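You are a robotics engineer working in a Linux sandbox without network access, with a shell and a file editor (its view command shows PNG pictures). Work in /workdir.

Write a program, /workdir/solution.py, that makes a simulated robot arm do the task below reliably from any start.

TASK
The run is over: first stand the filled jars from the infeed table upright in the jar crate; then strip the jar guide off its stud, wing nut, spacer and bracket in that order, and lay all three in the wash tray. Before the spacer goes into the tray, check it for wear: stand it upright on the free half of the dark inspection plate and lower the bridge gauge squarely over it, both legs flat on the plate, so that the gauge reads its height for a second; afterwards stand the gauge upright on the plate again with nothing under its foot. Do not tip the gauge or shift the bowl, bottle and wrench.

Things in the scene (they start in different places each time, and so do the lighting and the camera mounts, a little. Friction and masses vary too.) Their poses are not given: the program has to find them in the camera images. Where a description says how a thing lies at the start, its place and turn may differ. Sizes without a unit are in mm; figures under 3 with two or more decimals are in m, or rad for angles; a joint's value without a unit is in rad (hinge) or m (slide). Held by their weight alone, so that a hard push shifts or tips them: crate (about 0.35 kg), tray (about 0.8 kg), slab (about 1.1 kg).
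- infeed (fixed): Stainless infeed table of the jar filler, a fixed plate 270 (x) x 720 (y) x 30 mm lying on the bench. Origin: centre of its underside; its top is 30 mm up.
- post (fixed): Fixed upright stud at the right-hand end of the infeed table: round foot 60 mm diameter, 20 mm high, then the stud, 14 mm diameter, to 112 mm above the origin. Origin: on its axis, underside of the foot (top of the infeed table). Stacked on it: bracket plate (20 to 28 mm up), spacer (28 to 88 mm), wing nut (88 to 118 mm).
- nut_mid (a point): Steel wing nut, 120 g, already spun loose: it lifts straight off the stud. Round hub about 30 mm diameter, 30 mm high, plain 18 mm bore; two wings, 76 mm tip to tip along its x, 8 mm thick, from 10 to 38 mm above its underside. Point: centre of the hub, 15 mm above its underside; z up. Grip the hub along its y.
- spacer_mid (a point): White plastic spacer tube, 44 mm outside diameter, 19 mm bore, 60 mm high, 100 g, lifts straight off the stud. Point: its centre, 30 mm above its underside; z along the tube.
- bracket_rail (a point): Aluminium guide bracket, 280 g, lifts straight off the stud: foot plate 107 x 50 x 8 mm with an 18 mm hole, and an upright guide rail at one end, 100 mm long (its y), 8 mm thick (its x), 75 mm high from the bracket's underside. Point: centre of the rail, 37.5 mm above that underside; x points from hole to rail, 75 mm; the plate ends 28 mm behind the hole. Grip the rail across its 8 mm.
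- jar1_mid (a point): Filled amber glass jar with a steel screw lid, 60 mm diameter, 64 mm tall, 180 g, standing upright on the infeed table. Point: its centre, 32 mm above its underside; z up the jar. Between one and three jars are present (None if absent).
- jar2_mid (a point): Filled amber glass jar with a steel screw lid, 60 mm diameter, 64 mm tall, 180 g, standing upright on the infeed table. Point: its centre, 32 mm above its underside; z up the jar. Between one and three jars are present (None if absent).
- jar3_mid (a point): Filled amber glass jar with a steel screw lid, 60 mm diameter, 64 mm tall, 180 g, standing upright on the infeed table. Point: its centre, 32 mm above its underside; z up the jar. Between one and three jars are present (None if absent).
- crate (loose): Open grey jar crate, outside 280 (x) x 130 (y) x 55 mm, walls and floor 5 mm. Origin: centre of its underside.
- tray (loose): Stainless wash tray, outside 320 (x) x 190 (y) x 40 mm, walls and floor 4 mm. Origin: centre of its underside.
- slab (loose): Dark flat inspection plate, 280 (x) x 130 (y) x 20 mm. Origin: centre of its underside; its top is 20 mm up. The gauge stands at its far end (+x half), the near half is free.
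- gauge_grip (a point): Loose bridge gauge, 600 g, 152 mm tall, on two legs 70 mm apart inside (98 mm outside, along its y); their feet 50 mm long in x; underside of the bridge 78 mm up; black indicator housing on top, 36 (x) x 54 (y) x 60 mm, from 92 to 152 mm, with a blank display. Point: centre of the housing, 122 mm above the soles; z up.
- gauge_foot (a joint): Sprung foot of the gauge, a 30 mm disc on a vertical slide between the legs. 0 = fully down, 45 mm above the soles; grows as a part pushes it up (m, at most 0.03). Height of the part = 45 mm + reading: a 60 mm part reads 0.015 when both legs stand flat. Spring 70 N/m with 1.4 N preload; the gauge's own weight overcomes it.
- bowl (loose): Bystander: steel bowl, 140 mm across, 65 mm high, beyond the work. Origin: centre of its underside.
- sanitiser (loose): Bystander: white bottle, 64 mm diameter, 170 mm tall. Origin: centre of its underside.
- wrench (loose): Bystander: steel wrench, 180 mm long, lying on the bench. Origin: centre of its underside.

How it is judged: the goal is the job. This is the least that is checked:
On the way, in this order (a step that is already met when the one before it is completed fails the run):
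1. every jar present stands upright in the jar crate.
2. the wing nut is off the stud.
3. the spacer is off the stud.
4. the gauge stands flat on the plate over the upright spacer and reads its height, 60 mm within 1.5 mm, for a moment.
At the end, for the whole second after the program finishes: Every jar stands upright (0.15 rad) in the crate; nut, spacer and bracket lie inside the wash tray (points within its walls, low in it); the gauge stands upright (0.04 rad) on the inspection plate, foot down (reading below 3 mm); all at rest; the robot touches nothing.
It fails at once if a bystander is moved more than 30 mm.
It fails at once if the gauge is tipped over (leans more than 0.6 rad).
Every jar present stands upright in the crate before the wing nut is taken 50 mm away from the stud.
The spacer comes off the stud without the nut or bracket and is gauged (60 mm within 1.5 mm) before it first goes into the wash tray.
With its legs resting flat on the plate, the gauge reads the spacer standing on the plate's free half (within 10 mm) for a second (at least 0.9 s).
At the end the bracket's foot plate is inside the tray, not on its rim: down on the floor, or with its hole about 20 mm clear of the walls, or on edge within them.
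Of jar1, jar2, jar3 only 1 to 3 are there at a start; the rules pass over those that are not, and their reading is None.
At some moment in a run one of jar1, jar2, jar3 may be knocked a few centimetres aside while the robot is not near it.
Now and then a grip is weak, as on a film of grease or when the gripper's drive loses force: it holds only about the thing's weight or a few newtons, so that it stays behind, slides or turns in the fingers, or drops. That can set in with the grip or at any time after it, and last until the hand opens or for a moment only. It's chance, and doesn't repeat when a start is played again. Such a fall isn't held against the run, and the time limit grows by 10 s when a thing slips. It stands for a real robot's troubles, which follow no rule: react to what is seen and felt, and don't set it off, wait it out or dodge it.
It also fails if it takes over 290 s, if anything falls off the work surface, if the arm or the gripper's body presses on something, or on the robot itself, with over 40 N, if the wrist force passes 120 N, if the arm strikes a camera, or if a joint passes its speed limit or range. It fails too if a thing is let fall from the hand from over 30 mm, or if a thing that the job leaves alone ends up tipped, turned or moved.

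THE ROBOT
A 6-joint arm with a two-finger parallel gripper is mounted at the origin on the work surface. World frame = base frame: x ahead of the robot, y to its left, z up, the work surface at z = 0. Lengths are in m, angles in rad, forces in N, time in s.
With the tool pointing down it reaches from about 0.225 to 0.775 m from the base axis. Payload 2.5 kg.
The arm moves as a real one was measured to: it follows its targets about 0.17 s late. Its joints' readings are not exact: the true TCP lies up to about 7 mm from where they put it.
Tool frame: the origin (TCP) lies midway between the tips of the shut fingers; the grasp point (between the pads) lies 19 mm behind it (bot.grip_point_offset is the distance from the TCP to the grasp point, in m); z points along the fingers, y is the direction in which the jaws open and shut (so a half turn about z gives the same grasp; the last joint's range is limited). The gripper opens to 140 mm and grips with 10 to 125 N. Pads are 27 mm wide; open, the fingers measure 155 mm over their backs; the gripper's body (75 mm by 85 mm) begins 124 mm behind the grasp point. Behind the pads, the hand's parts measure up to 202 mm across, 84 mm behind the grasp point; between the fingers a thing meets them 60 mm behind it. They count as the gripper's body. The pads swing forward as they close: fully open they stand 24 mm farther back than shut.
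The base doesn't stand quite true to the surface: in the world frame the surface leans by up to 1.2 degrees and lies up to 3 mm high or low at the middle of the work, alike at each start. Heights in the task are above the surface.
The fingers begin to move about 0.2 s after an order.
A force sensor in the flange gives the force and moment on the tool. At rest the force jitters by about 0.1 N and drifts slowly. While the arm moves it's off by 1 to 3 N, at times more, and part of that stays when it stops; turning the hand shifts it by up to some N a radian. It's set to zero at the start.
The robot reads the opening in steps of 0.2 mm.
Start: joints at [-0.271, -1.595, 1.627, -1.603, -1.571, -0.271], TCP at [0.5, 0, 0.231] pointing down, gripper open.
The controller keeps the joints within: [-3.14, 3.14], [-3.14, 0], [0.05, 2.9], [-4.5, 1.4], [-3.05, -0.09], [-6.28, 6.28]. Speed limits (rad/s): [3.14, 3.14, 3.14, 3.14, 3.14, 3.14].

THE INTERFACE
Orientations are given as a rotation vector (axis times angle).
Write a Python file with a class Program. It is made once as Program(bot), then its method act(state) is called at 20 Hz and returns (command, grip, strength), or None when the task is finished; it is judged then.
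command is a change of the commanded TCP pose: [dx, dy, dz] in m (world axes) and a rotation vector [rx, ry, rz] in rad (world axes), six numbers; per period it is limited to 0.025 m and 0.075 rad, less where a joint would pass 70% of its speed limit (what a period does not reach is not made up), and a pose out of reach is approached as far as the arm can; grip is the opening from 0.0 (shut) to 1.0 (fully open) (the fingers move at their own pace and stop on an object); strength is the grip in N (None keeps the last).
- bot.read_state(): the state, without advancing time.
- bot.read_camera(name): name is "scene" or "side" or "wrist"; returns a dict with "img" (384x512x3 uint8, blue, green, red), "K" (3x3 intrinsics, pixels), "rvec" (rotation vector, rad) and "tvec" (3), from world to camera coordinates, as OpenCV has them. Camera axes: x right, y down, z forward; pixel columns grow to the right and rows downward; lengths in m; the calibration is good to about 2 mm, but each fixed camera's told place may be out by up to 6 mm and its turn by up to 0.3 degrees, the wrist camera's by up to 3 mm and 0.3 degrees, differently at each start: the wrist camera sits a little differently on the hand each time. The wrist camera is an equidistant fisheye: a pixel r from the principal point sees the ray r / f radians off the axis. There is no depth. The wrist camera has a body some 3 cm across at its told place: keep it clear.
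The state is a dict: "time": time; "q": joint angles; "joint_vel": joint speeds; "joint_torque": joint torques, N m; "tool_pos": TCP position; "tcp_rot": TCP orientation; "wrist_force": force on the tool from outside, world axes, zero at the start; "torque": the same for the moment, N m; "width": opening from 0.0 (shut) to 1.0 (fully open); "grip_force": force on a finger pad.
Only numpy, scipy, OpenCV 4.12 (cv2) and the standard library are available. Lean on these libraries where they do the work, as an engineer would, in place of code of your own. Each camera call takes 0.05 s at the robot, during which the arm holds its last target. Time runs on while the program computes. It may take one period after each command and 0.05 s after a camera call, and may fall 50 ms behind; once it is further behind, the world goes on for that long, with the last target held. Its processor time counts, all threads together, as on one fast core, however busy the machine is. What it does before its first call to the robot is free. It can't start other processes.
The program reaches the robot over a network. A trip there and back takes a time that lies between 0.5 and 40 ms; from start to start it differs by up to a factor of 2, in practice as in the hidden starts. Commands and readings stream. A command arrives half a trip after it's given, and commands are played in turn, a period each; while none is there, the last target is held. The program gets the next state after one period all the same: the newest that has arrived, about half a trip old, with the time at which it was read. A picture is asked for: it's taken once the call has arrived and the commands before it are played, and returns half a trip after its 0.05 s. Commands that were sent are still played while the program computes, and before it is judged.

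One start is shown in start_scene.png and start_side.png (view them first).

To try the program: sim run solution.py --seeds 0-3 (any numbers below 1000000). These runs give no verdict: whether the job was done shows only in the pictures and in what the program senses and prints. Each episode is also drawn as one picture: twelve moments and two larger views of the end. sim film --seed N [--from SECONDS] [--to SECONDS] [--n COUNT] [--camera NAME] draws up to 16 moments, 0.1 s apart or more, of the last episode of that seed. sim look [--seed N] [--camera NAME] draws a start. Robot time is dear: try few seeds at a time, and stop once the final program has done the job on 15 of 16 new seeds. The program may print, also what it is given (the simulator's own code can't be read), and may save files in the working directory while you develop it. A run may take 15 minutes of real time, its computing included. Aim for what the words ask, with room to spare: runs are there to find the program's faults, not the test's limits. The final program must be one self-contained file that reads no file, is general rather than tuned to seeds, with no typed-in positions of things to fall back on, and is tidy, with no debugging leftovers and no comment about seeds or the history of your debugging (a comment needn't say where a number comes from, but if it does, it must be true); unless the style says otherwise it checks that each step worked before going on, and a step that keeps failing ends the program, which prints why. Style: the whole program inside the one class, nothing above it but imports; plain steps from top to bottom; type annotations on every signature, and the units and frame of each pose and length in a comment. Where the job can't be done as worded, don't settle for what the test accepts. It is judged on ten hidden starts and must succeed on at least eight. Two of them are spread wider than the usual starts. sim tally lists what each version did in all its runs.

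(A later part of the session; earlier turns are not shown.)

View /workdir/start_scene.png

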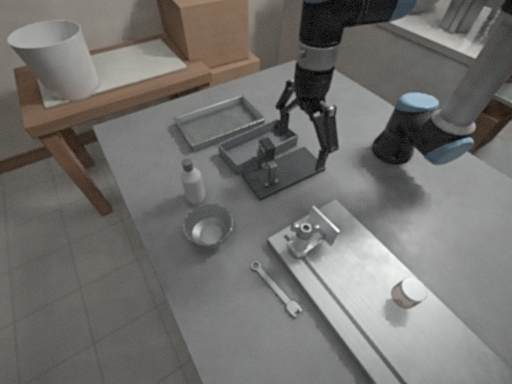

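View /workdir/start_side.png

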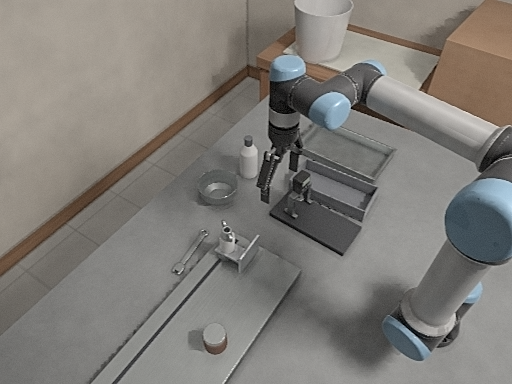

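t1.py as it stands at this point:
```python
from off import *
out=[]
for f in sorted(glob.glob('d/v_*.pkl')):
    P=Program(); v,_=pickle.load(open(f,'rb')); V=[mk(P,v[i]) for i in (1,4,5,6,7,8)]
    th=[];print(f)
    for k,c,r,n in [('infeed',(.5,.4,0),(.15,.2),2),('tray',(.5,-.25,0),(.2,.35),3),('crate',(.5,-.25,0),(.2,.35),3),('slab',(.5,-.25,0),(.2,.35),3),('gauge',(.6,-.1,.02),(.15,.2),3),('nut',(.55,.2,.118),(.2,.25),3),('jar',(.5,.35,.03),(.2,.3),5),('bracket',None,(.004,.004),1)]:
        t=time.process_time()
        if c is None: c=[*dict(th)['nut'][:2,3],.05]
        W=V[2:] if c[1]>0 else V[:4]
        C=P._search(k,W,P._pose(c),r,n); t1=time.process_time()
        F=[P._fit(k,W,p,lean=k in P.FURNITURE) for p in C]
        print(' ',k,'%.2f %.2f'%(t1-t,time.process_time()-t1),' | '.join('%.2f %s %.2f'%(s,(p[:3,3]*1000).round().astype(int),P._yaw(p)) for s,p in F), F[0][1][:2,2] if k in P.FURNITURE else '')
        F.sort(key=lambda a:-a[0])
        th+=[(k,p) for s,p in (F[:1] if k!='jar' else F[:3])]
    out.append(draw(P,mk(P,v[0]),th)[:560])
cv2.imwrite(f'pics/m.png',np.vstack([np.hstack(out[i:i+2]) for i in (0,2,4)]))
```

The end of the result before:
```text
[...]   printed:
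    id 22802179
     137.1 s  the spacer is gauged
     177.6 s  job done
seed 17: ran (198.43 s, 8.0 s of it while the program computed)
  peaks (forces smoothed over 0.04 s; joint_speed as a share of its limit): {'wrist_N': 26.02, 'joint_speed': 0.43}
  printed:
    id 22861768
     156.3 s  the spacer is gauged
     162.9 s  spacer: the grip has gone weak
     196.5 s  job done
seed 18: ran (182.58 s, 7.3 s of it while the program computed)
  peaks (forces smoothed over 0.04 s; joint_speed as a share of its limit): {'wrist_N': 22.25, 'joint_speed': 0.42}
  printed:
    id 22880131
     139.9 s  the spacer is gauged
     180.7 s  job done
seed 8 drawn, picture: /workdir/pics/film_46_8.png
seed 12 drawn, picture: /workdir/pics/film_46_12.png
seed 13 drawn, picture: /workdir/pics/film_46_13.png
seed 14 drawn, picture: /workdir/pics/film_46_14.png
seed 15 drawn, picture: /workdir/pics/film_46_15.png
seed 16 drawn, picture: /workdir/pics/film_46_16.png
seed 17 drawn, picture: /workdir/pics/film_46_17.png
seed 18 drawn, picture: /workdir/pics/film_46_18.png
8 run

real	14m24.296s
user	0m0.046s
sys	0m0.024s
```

```bash
cd /workdir; cat > ends.py <<'E'
import sys,glob,cv2,numpy as np
o=[]
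for f in sys.argv[1:]:
    im=cv2.imread(f)[675:]; a=np.hstack([im[:300,60:480],im[60:360,740:1060]]); cv2.putText(a,f[5:-4],(5,20),0,.6,(0,255,0),2); o.append(cv2.resize(a,None,fx=1.3,fy=1.3))
o+=[o[0]*0]*(len(o)%2); cv2.imwrite('pics/m.png',np.vstack([np.hstack(o[i:i+2]) for i in range(0,len(o),2)]))
E
python3 ends.py pics/film_46_*.png; grep -A200 'seed 15:' a.log | grep -m12 gauge; cat > t10.py <<'E'
import re,sys,collections
d=collections.defaultdict(list); last=None
for l in open(sys.argv[1]):
    m=re.match(r'\s*([\d.]+) s  best ([a-z]+)(\d?) ([-\d.]+)',l)
    if m:
        k=(m[2],float(m[1])<12); key=m.group(1,2,3)
        if key==last: d[k][-1]=max(d[k][-1],float(m[4]))
        else: d[k].append(float(m[4]))
        last=key
for k,v in sorted(d.items()): print(k,len(v),sorted(v)[:22 if k[0]=='jar' else 6])
E
python3 t10.py a.log; sim film --seed 15 --from 108 --to 131 --n 12 --camera side
```

View /workdir/pics/m.png

```bash
cd /workdir; sed -n 1,470p solution.py
```

```text
       9.7 s  best gauge 0.51 [586.1 -30.5  19.6] yaw -0.05 d [-13.3  -1.1  -0.4]
      94.4 s  best gauge 0.57 [588.  -29.7  18.9] yaw -0.05 d [ 1.9  0.8 -0.7]
     104.4 s  let go gauge [464.2 -21.2  18.7] w 53.0
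     107.6 s  best gauge 0.59 [464.3 -17.   18.3] yaw -0.04 d [ 0.1  4.2 -1.7]
     114.0 s  gauge: the grip has gone weak
     115.6 s  let go gauge [513.2 -27.   37.2] w 52.0
     118.8 s  best gauge 0.58 [513.7 -22.3  18.3] yaw -0.03 d [ 0.6  4.6 -1.7]
     128.4 s  let go gauge [599.3 -29.4  19.3] w 53.0
     131.7 s  best gauge 0.58 [599.5 -24.8  19.3] yaw -0.03 d [ 0.2  4.6 -0.7]
     134.0 s  the spacer is gauged
       9.4 s  best gauge 0.45 [674.5 -73.   21.9] yaw -0.07 d [10.8 -3.4  1.9]
     108.7 s  best gauge 0.52 [674.9 -73.   22.2] yaw -0.06 d [0.4 0.  0.4]
('bracket', False) 25 [0.51, 0.55, 0.56, 0.56, 0.56, 0.57]
('bracket', True) 8 [0.43, 0.43, 0.43, 0.44, 0.45, 0.45]
('crate', False) 9 [0.43, 0.48, 0.5, 0.55, 0.57, 0.57]
('crate', True) 8 [0.42, 0.51, 0.53, 0.56, 0.57, 0.57]
('gauge', False) 25 [0.42, 0.44, 0.46, 0.52, 0.52, 0.52]
('gauge', True) 8 [0.45, 0.47, 0.5, 0.5, 0.51, 0.51]
('infeed', True) 8 [0.69, 0.71, 0.72, 0.72, 0.75, 0.78]
('jar', False) 89 [0.09, 0.09, 0.1, 0.1, 0.14, 0.6, 0.61, 0.61, 0.62, 0.62, 0.63, 0.64, 0.64, 0.64, 0.65, 0.65, 0.68, 0.68, 0.69, 0.69, 0.7, 0.71]
('jar', True) 22 [0.11, 0.12, 0.14, 0.14, 0.18, 0.57, 0.58, 0.62, 0.68, 0.69, 0.69, 0.7, 0.7, 0.71, 0.72, 0.73, 0.74, 0.74, 0.75, 0.75, 0.76, 0.76]
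('nut', False) 26 [0.32, 0.35, 0.42, 0.46, 0.47, 0.48]
('nut', True) 8 [0.48, 0.51, 0.51, 0.52, 0.52, 0.53]
('slab', True) 8 [0.51, 0.52, 0.61, 0.68, 0.68, 0.71]
('spacer', False) 41 [0.63, 0.65, 0.66, 0.66, 0.67, 0.68]
('tray', False) 9 [0.54, 0.57, 0.7, 0.72, 0.73, 0.76]
('tray', True) 8 [0.49, 0.54, 0.62, 0.63, 0.64, 0.68]
picture: /workdir/pics/part_0_15.png
```

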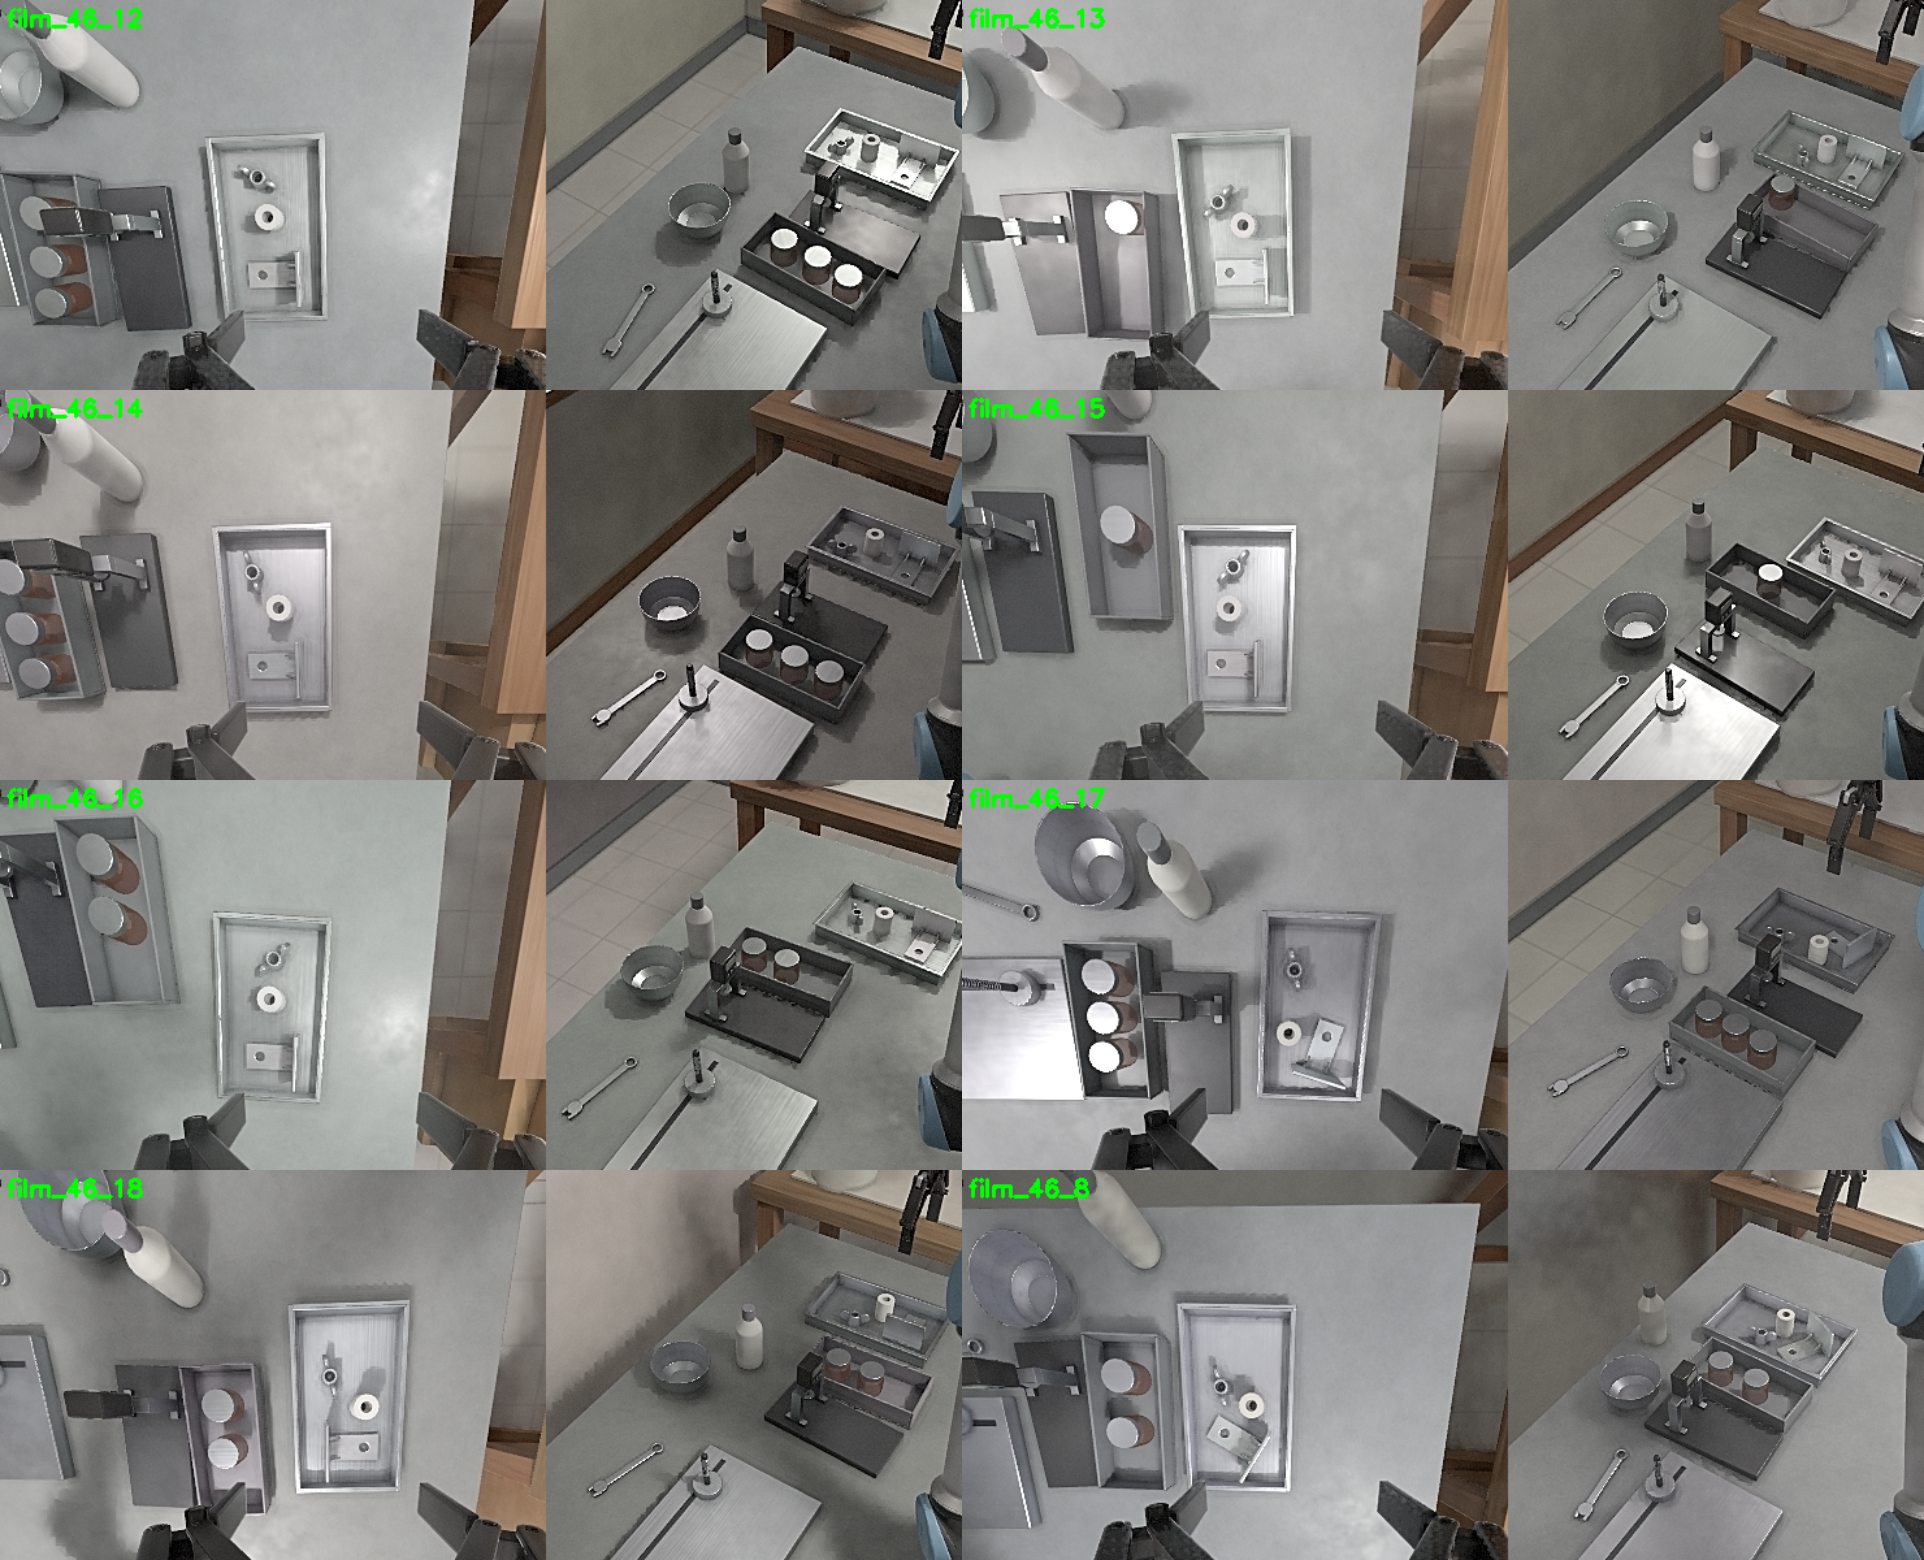

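```text
from __future__ import annotations

from collections.abc import Generator, Iterable, Sequence
from contextlib import suppress
from itertools import product
from typing import Any

import cv2
import numpy as np
from scipy import ndimage
from scipy.linalg import eigvalsh
from scipy.spatial import ConvexHull
from scipy.spatial.transform import Rotation


class Program:
    """Crates the jars, strips the jar guide, gauges the spacer and fills the wash tray.

    Lengths are in m, angles in rad, forces in N and times in s, unless a comment says mm.
    The bench frame is the base frame, leant and lifted so that the measured surface is z = 0.
    A "pose" is a 4x4 matrix. A "stance" is the TCP as [x, y, z, yaw, tilt, roll] in the bench frame:
    with all angles 0 the hand points down and the jaws close along y; tilt leans the hand about
    the jaws' line, and roll leans that line itself.
    Steps are generators that yield one command a period. They raise RuntimeError for a mishap
    that is worth another try, and GiveUp to end the program.
    """

    class GiveUp(Exception):
        """A step keeps failing."""

    Steps = Generator[np.ndarray, None, Any]

    UP = np.array([0, 0, 1, 0, 0, 0])  # change of stance for a rise of 1 m
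    PERIOD = 0.05  # s
    FULL_OPENING = 0.14  # m between the pads
    TRAVEL_HEIGHT = 0.205  # m, TCP above the bench; clears the gauge and the bottle
    CARRY_GAPS = (0.03, 0.07, 0.10)  # m between a carried thing and what it passes over, try by try
    MAP_CELL = 0.004  # m, side of a cell of the height map
    MAP_SHAPE = (275, 500)  # cells along x and y
    MAP_CORNER = np.array([-0.1, -1.0])  # m, bench frame, first cell of the height map
    FAINT_EDGE = 0.025  # log brightness a pixel at which an edge counts half
    FURNITURE = ("infeed", "slab", "crate", "tray")
    FLOOR = {"infeed": 0.030, "slab": 0.020, "crate": 0.005, "tray": 0.004}  # m above the bench
    ON_STUD = {"bracket": 0.020, "spacer": 0.028, "nut": 0.088}  # m, underside above the post's origin
    STUD_TOP = 0.112  # m above the post's origin
    TRIES = 5
    # Match score above which a thing counts as seen.
    SURE = {"jar": 0.45, "nut": 0.36, "spacer": 0.36, "bracket": 0.36, "gauge": 0.33, "crate": 0.45, "tray": 0.5}
    # Preferred place of a thing's middle along its goal's x axis, m from the goal's centre.
    WISH = {("jar", "crate"): 0.088, ("spacer", "slab"): -0.068, ("nut", "tray"): 0.10,
            ("spacer", "tray"): 0.028, ("bracket", "tray"): -0.08,
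            ("jar", "infeed"): -0.07, ("spacer", "infeed"): -0.07}
    # Holds: middle (thing's frame, m); the thing's axis along which the jaws close, or None for
    # across a cylinder; width there (m); how far the fingertips go below the middle (m).
    HOLDS = {"jar": [((0, 0, 0.032), None, 0.060, 0.012), ((0, 0, 0.032), 2, 0.064, 0.012)],
             "spacer": [((0, 0, 0.030), None, 0.044, 0.012), ((0, 0, 0.030), 2, 0.060, 0.012)],
             "nut": [((0, 0, 0.015), 1, 0.028, 0.008), ((0, 0, 0.015), 2, 0.030, 0.008)],
             "bracket": [((0.075, 0, 0.045), 0, 0.008, 0.012), ((0.015, 0, 0.004), 2, 0.008, 0.012)],
             "gauge": [((0, 0, 0.122), 1, 0.054, 0.018)]}
    # Ways in which a thing can come to rest, as rotation vectors (rad) from upright.
    WAYS_UP = {"jar": [(0, 0, 0), (1.57, 0, 0)], "spacer": [(0, 0, 0), (1.57, 0, 0)], "gauge": [(0, 0, 0)],
               "nut": [(0, 0, 0), (1.57, 0, 0), (2.6, 0, 0), (3.14, 0, 0), (0, 0.6, 0)],
               "bracket": [(0, 0, 0), (0, 1.57, 0), (1.56, -0.2, 0.2), (-1.56, -0.2, -0.2), (0, -2.49, 0)]}
    STRENGTH = {"jar": 40.0, "nut": 40.0, "spacer": 30.0, "bracket": 60.0, "gauge": 60.0}  # N

    def __init__(self, bot: Any) -> None:
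        self.bot = bot
        self.models = self._build_models()
        self.bench = np.eye(4)  # bench frame in the base frame, m
        self.mount = np.eye(4)  # true wrist camera in the frame of the told one, m
        self.things: dict[str, np.ndarray] = {}  # last known poses, bench frame, m
        self.first_sweep: list[dict] = []
        self.held: str | None = None
        self.in_hand = np.eye(4)  # pose of the held thing, tool frame, m
        self.held_width = 0.0  # m between the pads when it was gripped
        self.weakened = False  # whether the pad force has sagged during this grip
        self.unloaded = np.zeros(3)  # wrist force just before this grip, base axes, N
        self.opening, self.strength = self.FULL_OPENING, 20.0  # orders to the gripper, m and N
        self.state = bot.read_state()
        self.ordered = self._pose(self.state["tool_pos"], self.state["tcp_rot"])  # TCP, base frame, m
        self.stance = self._stance(self.state["tool_pos"], self._yaw(self.ordered))  # as last ordered
        self.steps = self._job()

    def act(self, state: dict) -> tuple[np.ndarray, float, float] | None:
        """Next command (change of TCP pose, base axes, m and rad), opening and strength."""
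        self.state = state
        try:
            return next(self.steps), self.opening / self.FULL_OPENING, self.strength
        except StopIteration:
            self._say("job done")
        except (self.GiveUp, RuntimeError) as reason:
            self._say(f"stopped: {reason}")
        return None

    def _say(self, text: str) -> None:
        print(f"{self.state['time']:6.1f} s  {text}")

    # ----------------------------------------------------------------- the job

    def _job(self) -> Steps:
        yield from self._survey()
        yield from self._calibrate()
        yield from self._crate_jars()
        yield from self._inspect("crate", self._jars())
        yield from self._bring("nut", "tray")
        yield from self._bring("spacer", "slab")
        yield from self._gauge_spacer()
        yield from self._bring("spacer", "tray", look=False)
        yield from self._bring("bracket", "tray")
        yield from self._inspect("tray", ["nut", "spacer", "bracket"])

    def _survey(self) -> Steps:
        """Find everything in a sweep of pictures; search areas are (x, y) half sizes in m."""
        views = self.first_sweep = yield from self._sweep()
        right, left = views[:5], [views[0], *views[4:]]
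        self._find("infeed", left, self._pose((0.5, 0.4, 0)), (0.22, 0.3))
        for name in ("tray", "crate", "slab"):
            self._find(name, right, self._pose((0.52, -0.25, 0)), (0.24, 0.4))
        self._level_bench()
        infeed, slab = self.things["infeed"], self.things["slab"]
        self._find("gauge", right, slab @ self._pose((0.07, 0, self.FLOOR["slab"])), (0.08, 0.05))
        nut_height = self.FLOOR["infeed"] + self.ON_STUD["nut"]
        self._find("nut", left, infeed @ self._pose((0, -0.26, nut_height)), (0.14, 0.11))
        self._note_stack()
        self._find("bracket", left, self.things["post"] @ self._pose((0, 0, self.ON_STUD["bracket"])), (0.055, 0.055))
        self._find_jars(left)

    def _level_bench(self) -> None:
        """Lay the bench frame through the undersides of the furniture."""
        places = np.array([self.things[name][:3, 3] for name in self.FURNITURE])  # base frame, m
        spread = places - places.mean(axis=0)
        # The furniture stands nearly in a row, so the slope across the row is damped.
        slope = np.linalg.solve(spread[:, :2].T @ spread[:, :2] + 0.05 * np.eye(2), spread[:, :2].T @ spread[:, 2])
        height = places[:, 2].mean() - places[:, :2].mean(axis=0) @ slope  # m, under the base
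        self.bench = self._pose((0, 0, height), (slope[1], -slope[0], 0))
        self.stance[:3] = self._apply(np.linalg.inv(self.bench), self.stance[:3])
        for name, place in zip(self.FURNITURE, self._apply(np.linalg.inv(self.bench), places)):
            self.things[name] = self._pose((*place[:2], 0), (0, 0, self._yaw(self.things[name])))

    def _note_stack(self) -> None:
        """Note the post and the spacer where they are under the wing nut."""
        self.things["post"] = self.things["nut"] @ self._pose((0, 0, -self.ON_STUD["nut"]))
        self.things["spacer"] = self.things["post"] @ self._pose((0, 0, self.ON_STUD["spacer"]))

    def _calibrate(self) -> Steps:
        """See the wing nut with the hand turned each way, which shows how the camera sits on it."""
        nut = self.things["nut"]
        views = self.first_sweep[4:]
        for yaw, behind in ((-1.5, 0.07), (0.0, 0.12), (1.5, 0.07)):  # rad; m from the TCP to the nut
            place = nut[:2, 3] - behind * np.array([np.cos(yaw), np.sin(yaw)])
            yield from self._travel(self._stance((*place, self.TRAVEL_HEIGHT + 0.02), yaw))
            views.append(self._picture())
        for _ in range(3):
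            nut = self._fit("nut", views, nut, calibrate=True)[1]
        if np.linalg.norm(self.mount[:3, 3]) > 0.008:
            raise self.GiveUp("the pictures of the wing nut do not agree")
        self.things["nut"] = nut
        self._note_stack()

    def _crate_jars(self) -> Steps:
        """Crate the jars, until all are seen in the crate and the infeed table is seen empty."""
        for _ in range(self.TRIES):
            for jar in sorted(self._jars(), key=lambda name: self.things[name][0, 3]):
                yield from self._bring(jar, "crate")
            views = yield from self._look(self._apply(self.things["infeed"], (0, -0.08, 0)), 0.3)
            self._find_jars(views)
            if self._jars() and all(self._is_in(jar, "crate") for jar in self._jars()):
                return
        raise self.GiveUp("jars keep turning up outside the crate" if self._jars() else "no jar is seen")

    def _bring(self, name: str, goal: str, look: bool = True) -> Steps:
        """Put a thing in or on `goal`, and see that it is there."""
        if look:
            yield from self._locate(name)
        tries = 0
        while not self._is_in(name, goal):
            tries += 1
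            if tries > self.TRIES:
                raise self.GiveUp(f"the {name} could not be brought to the {goal}")
            try:
                yield from self._pick(name, upend=goal != "tray" and self.things[name][2, 2] < 0.85)
                # What cannot be stood up from this grip is laid on the infeed table for a better one.
                target = self._choose_spot(goal if goal == "tray" or self._will_stand() else "infeed")
                yield from self._carry(target)
                if goal == "crate" and (yield from self._recheck_jars(target)):
                    target = self._choose_spot(goal)
                    yield from self._carry(target)
                yield from self._set_down(target)
            except RuntimeError as mishap:
                yield from self._recover(name, mishap)
            else:
                yield from self._locate(name)
        self._say(f"the {name} is at the {goal}")

    def _inspect(self, goal: str, names: list[str]) -> Steps:
        """See a container and its contents together, and put right whatever is not in it."""
        views = yield from self._look(self._centre(goal), 0.3)
        self._find(goal, views, self.things[goal], (0.04, 0.04))
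        for name in [name for name in names if not (self._refresh(name, views, 0.8) and self._is_in(name, goal))]:
            yield from self._bring(name, goal)

    def _recheck_jars(self, target: np.ndarray) -> Steps:
        """Look for crated jars near the stance `target` that do not show in place; returns whether there were any."""
        view, doubtful = self._picture(), []
        for jar in self._jars():
            near = np.linalg.norm(self._centre(jar)[:2] - target[:2]) < 0.15
            if near and jar != self.held and self._is_in(jar, "crate"):
                score, pose = self._fit("jar", [view], self.things[jar])
                if score < self.SURE["jar"] or np.linalg.norm((pose - self.things[jar])[:2, 3]) > 0.008:
                    doubtful.append(jar)
        height = self.TRAVEL_HEIGHT + 0.04  # m, with room for the held jar
        for jar in doubtful:
            yield from self._move([self.stance + (height - self.stance[2]) * self.UP], 0.2, settle=False)
            self._refresh(jar, (yield from self._look(self._centre(jar), height)), 1.0)
        return bool(doubtful)

    def _gauge_spacer(self) -> Steps:
        """Leave the gauge standing over the spacer, park it, and see that the spacer was under its foot."""
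        yield from self._locate("gauge")
        for _ in range(self.TRIES):
            yield from self._shift_gauge(self._centre("spacer"), 0.006)
            foot = self.things["gauge"][:2, 3]  # bench frame, m
            yield from self._shift_gauge(self._apply(self.things["slab"], (0.07, 0, 0)), 0.010)
            yield from self._locate("spacer")
            if self._stands("spacer") and np.linalg.norm(self._centre("spacer")[:2] - foot) < 0.008:
                self._say("the spacer is gauged")
                return
            yield from self._bring("spacer", "slab", look=False)
        raise self.GiveUp("the spacer does not stay under the gauge")

    def _shift_gauge(self, place: np.ndarray, tolerance: float) -> Steps:
        """Stand the gauge within `tolerance` m of a place on the plate (bench frame, m) and let go.

        It goes along the plate with its foot above the spacer and a leg on either side of it.
        It then stands by its own weight for the few seconds that the look at it takes.
        """
        slab = self.things["slab"]
        for _ in range(self.TRIES):
            try:
                yield from self._pick("gauge")
                target = self._stance((*place[:2], self.FLOOR["slab"] + self.in_hand[2, 3]), self._yaw(slab))
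                above = target + 0.04 * self.UP
                in_line = above[:2] + slab[:2, 0] * ((self.stance - above)[:2] @ slab[:2, 0])
                yield from self._move([self.stance + (above - self.stance) * self.UP], 0.1, wary=True)
                if (self.unloaded - self.state["wrist_force"])[2] < 2.5:  # N
                    raise RuntimeError("its weight is not felt")
                yield from self._move([[*in_line, *above[2:]], above], 0.1, limit=3.5, twist=0.8, wary=True)
                yield from self._set_down(target)
            except RuntimeError as mishap:
                yield from self._recover("gauge", mishap)
            else:
                yield from self._locate("gauge")
            gauge = self.things["gauge"]
            square = abs(self._half_turn(self._yaw(gauge) - self._yaw(slab))) < 0.15
            if square and self._stands("gauge") and np.linalg.norm(gauge[:2, 3] - place[:2]) < tolerance:
                return
        raise self.GiveUp("the gauge could not be stood in its place")

    def _recover(self, name: str, mishap: RuntimeError) -> Steps:
        """After a mishap, put down whatever is still held, clear the hand away and find the thing again."""
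        self._say(f"{name}: {mishap}")
        with suppress(RuntimeError):  # it may yet slip out on the way down
            if self.held:
                yield from self._wait(0.3)
                yield from self._feel_down(self._grounded()[2] - 0.015)
        yield from self._let_go()
        yield from self._locate(name, upset=True)

    # --------------------------------------------------------- where things are

    @staticmethod
    def _kind(name: str) -> str:
        return name.rstrip("0123456789")

    def _jars(self) -> list[str]:
        return [name for name in self.things if self._kind(name) == "jar"]

    def _centre(self, name: str) -> np.ndarray:
        """Middle of a thing's bounding box (bench frame, m)."""
        return self._apply(self.things[name], self.models[self._kind(name)]["centre"])

    def _stands(self, name: str) -> bool:
        return self.things[name][2, 2] > 0.993

    def _on_stud(self, name: str) -> bool:
        return name in self.ON_STUD and np.linalg.norm((self.things[name] - self.things["post"])[:2, 3]) < 0.015

    def _will_stand(self) -> bool:
        """Whether the held thing is about upright once the hand has leant over to the other side."""
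        return (self._tool(self.stance * [1, 1, 1, 1, -1, 0]) @ self.in_hand)[2, 2] > 0.85

    def _is_in(self, name: str, goal: str) -> bool:
        """Whether a thing was last seen as it should be in or on `goal`."""
        pose = np.linalg.inv(self.things[goal]) @ self.things[name]  # goal's frame, m
        points = self._apply(pose, self.models[self._kind(name)]["points"])
        inside = (np.abs(points[:, :2]) < self.models[goal]["parts"][0].max(axis=0)[:2]).all()
        down = points[:, 2].min() < self.FLOOR[goal] + 0.014
        if goal == "slab":
            inside = -0.105 < pose[0, 3] < -0.03 and abs(pose[1, 3]) < 0.010
        return bool(inside and down and (goal == "tray" or self._stands(name)))

    def _covers(self, name: str, place: np.ndarray, margin: float = 0.0) -> bool:
        """Whether a piece of furniture, widened by `margin` m, covers a place (bench frame, m)."""
        local = self._apply(np.linalg.inv(self.things[name]), (*place[:2], 0))
        return bool((np.abs(local) < self.models[name]["parts"][0].max(axis=0) + margin)[:2].all())

    def _floor(self, place: np.ndarray) -> float:
        """Height (m) of what a thing would rest on at a place (bench frame, m)."""
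        return max(height * self._covers(name, place) for name, height in self.FLOOR.items())

    def _resting(self, kind: str, attitude: np.ndarray, place: np.ndarray) -> np.ndarray:
        """Pose (bench frame, m) of a thing turned like `attitude` that rests with its middle over `place`."""
        model = self.models[kind]
        middle, lowest = self._apply(attitude, model["centre"]), self._apply(attitude, model["points"])[:, 2].min()
        return self._pose((*(place[:2] - middle[:2]), self._floor(place) - lowest)) @ attitude

    def _sweep(self) -> Steps:
        """Pictures from high up that cover the arm's reach ahead, its right side first."""
        views = []
        for x, y in ((0.52, -0.12), (0.50, -0.32), (0.38, -0.42), (0.39, -0.18), (0.40, 0.05),
                     (0.43, 0.42), (0.50, 0.22)):  # TCP, base frame, m
            yield from self._travel(self._stance(self._apply(np.linalg.inv(self.bench), (x, y, 0.36))))
            views.append(self._picture())
        return views

    def _look(self, place: np.ndarray, height: float = TRAVEL_HEIGHT) -> Steps:
        """Two pictures of a place (bench frame, m), one from either side, with the TCP `height` m up."""
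        views = []
        for side in sorted((-0.075, 0.075), key=lambda y: abs(place[1] + y - self.stance[1])):
            spot = place[:2] + [-0.075, side - 0.017]  # TCP, bench frame, m; the camera sits ahead of it
            spot *= np.clip(np.linalg.norm(spot), 0.27, 0.72) / np.linalg.norm(spot)
            yield from self._travel(self._stance((*spot, height)))
            views.append(self._picture())
        return views

    def _find(self, name: str, views: list[dict], rest: np.ndarray, reach: Sequence[float]) -> None:
        """Note where a thing is that must be within `reach` (x, y in m) of `rest` (bench frame)."""
        score, self.things[name] = self._best(name, views, rest, reach)
        if score < 0.25:
            raise self.GiveUp(f"the {name} is not seen")

    def _find_jars(self, views: list[dict]) -> None:
        """Note jars on the infeed table that are not known yet."""
        table = self.things["infeed"] @ self._pose((0, 0, self.FLOOR["infeed"]))
        for number in range(len(self._jars()) + 1, 4):
            score, pose = self._best(f"jar{number}", views, table, (0.17, 0.36))
            if score < self.SURE["jar"]:
                break
            self.things[f"jar{number}"] = pose

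    def _locate(self, name: str, upset: bool = False) -> Steps:
        """Look afresh at a thing and at jars next to it; hunt for it if it does not show.

        A thing that may have been `upset` has to match more clearly.
        """
        for height in (self.TRAVEL_HEIGHT, self.TRAVEL_HEIGHT + 0.05)[:1 if upset else 2]:
            views = yield from self._look(self._centre(name), height)
            for struck in ("crate", "tray"):
                if upset and self._covers(struck, self._centre(name), 0.08):
                    self._refresh(struck, views, 1.0)
            seen = self._refresh(name, views, 1.2 if upset else 1.0)
            for jar in self._jars():
                if jar != name and np.linalg.norm(self._centre(jar) - self._centre(name)) < 0.14:
                    self._refresh(jar, views, 1.1)
            if seen:
                return
        yield from self._hunt(name)

    def _refresh(self, name: str, views: list[dict], strictness: float) -> bool:
        """Update a thing's pose if it shows at or near its last place, the same way up."""
        kind = self._kind(name)
        if self._on_stud(name):
            score, pose = self._best_on_stud(name, views)
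        else:
            reach = 0.08 if kind == "jar" else 0.03  # m; jars get knocked aside
            score, pose = self._best(name, views, self.things[name], (reach, reach))
        seen = score > strictness * self.SURE[kind]
        if seen:
            self.things[name] = pose
        return seen

    def _hunt(self, name: str) -> Steps:
        """Find a fallen thing, any way up, by the edges that are new since the first sweep."""
        self._say(f"looking for the {name}")
        for _ in range(2):
            views = yield from self._sweep()
            for struck in ("crate", "tray", "gauge"):
                self._refresh(struck, views[:5], 1.0)
            for view, before in zip(views, self.first_sweep):
                view["new"] = self._new_edges(name, view, before)
            found = []
            for place in self._changed_places(views):
                found.append(self._best_any_way_up(name, views, place))
                if found[-1][0] > self.SURE[self._kind(name)]:
                    break
            score, pose = max(found, key=lambda entry: entry[0])
            if score > 0.5 * self.SURE[self._kind(name)]:
                self.things[name] = pose
                views = yield from self._look(self._centre(name))
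                score, self.things[name] = self._best(name, views, pose, (0.012, 0.012))
                if score > 0.75 * self.SURE[self._kind(name)]:
                    return
        raise self.GiveUp(f"the {name} is lost")

    def _best_on_stud(self, name: str, views: list[dict]) -> tuple[float, np.ndarray]:
        """Best (score, pose) of a part on the stud.

        With less weight on it the bracket sags rail down over the edge of the post's foot,
        and lifts what is left above it.
        """
        yaw = self._yaw(self.things["nut" if name == "nut" else "bracket"])
        share = {"bracket": 1.0, "spacer": 0.25, "nut": 0.0}[name]  # of the sag that shows as the part's lean
        found = []
        for sag in (0.0, 0.22, 0.44):  # rad
            seat = self.things["post"][:3, 3] + (0, 0, self.ON_STUD[name] + 0.03 * sag)  # bench frame, m
            rest = self._pose(seat, (0, 0, yaw)) @ self._pose(turn=(0, share * sag, 0))
            score, pose = self._best(name, views, rest, (0.02, 0.02))
            found.append((score * (np.linalg.norm((pose - rest)[:2, 3]) < 0.015), pose))
        return max(found, key=lambda entry: entry[0])

    def _best_any_way_up(self, name: str, views: list[dict], place: np.ndarray) -> tuple[float, np.ndarray]:
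        """Best (score, pose) of a thing lying near a place (bench frame, m), in the four nearest views."""
        kind = self._kind(name)
        views = sorted(views, key=lambda view: np.linalg.norm(self._project(view, place) - (256, 110)))[:4]
        rests = [self._resting(kind, self._pose(turn=turn), place) for turn in self.WAYS_UP[kind]]
        return max((self._best(name, views, rest, (0.05, 0.05)) for rest in rests), key=lambda entry: entry[0])

    def _best(self, name: str, views: list[dict], rest: np.ndarray,
              reach: Sequence[float]) -> tuple[float, np.ndarray]:
        """Best (score, pose) of a thing within `reach` (x, y in m) of `rest` (bench frame), the same way up."""
        kind, found = self._kind(name), [(0.0, rest)]
        guesses = [guess for guess in self._search(kind, views, rest, reach) if not self._taken(name, guess)]
        guesses = guesses[:5 if max(reach) > 0.06 else 2]
        if kind == "jar" and abs(rest[2, 2]) < 0.5:  # the lid may be at either end of the glass
            guesses += [guess @ self._pose((0, 0, 0.051), (np.pi, 0, 0)) for guess in guesses]
        for guess in guesses:
            score, pose = self._fit(kind, views, guess, lean=rest[2, 2] < 0.999)
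            if kind == "jar":
                amber, pose = self._amber(views, pose)
                score *= amber
            off_height = abs(self._apply(pose - rest, self.models[kind]["centre"])[2])  # m
            found.append((score - 20 * max(0.0, off_height - 0.010), pose))
        return max(found, key=lambda entry: entry[0])

    def _taken(self, name: str, pose: np.ndarray) -> bool:
        """Whether something that could be mistaken for the thing is known to be at a pose (bench frame, m)."""
        middle = self._apply(pose, self.models[self._kind(name)]["centre"])
        if name in self.FURNITURE:
            rivals = [rival for rival in self.FURNITURE if rival != name and rival in self.things]
            return any(self._covers(rival, middle, 0.045) for rival in rivals)
        rivals = self._jars() + ["post"] * (self._kind(name) == "jar")
        return any(np.linalg.norm((self._centre(rival) - middle)[:2]) < 0.04 for rival in rivals if rival != name)

    # ---------------------------------------------------------------- handling

    def _grasps(self, name: str, upend: bool) -> list[tuple[np.ndarray, float]]:
        """Ways to grip a thing as it lies: (stance, width between the pads in m).

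        With `upend` these include the hand leaning 45 degrees, so that leaning back turns the thing up.
        """
        kind, pose = self._kind(name), self.things[name]
        points = self._apply(pose, self.models[kind]["points"])
        grasps = []
        for middle, axis, width, depth in self.HOLDS[kind]:
            middle = self._apply(pose, middle)
            if axis is not None:
                lines = [pose[:3, axis]] if abs(pose[2, axis]) < 0.72 else []  # along which the jaws close
            elif abs(pose[2, 2]) > 0.95:
                lines = [(np.cos(a), np.sin(a), 0) for a in np.linspace(0.01, np.pi - 0.01, 19)]
            else:
```

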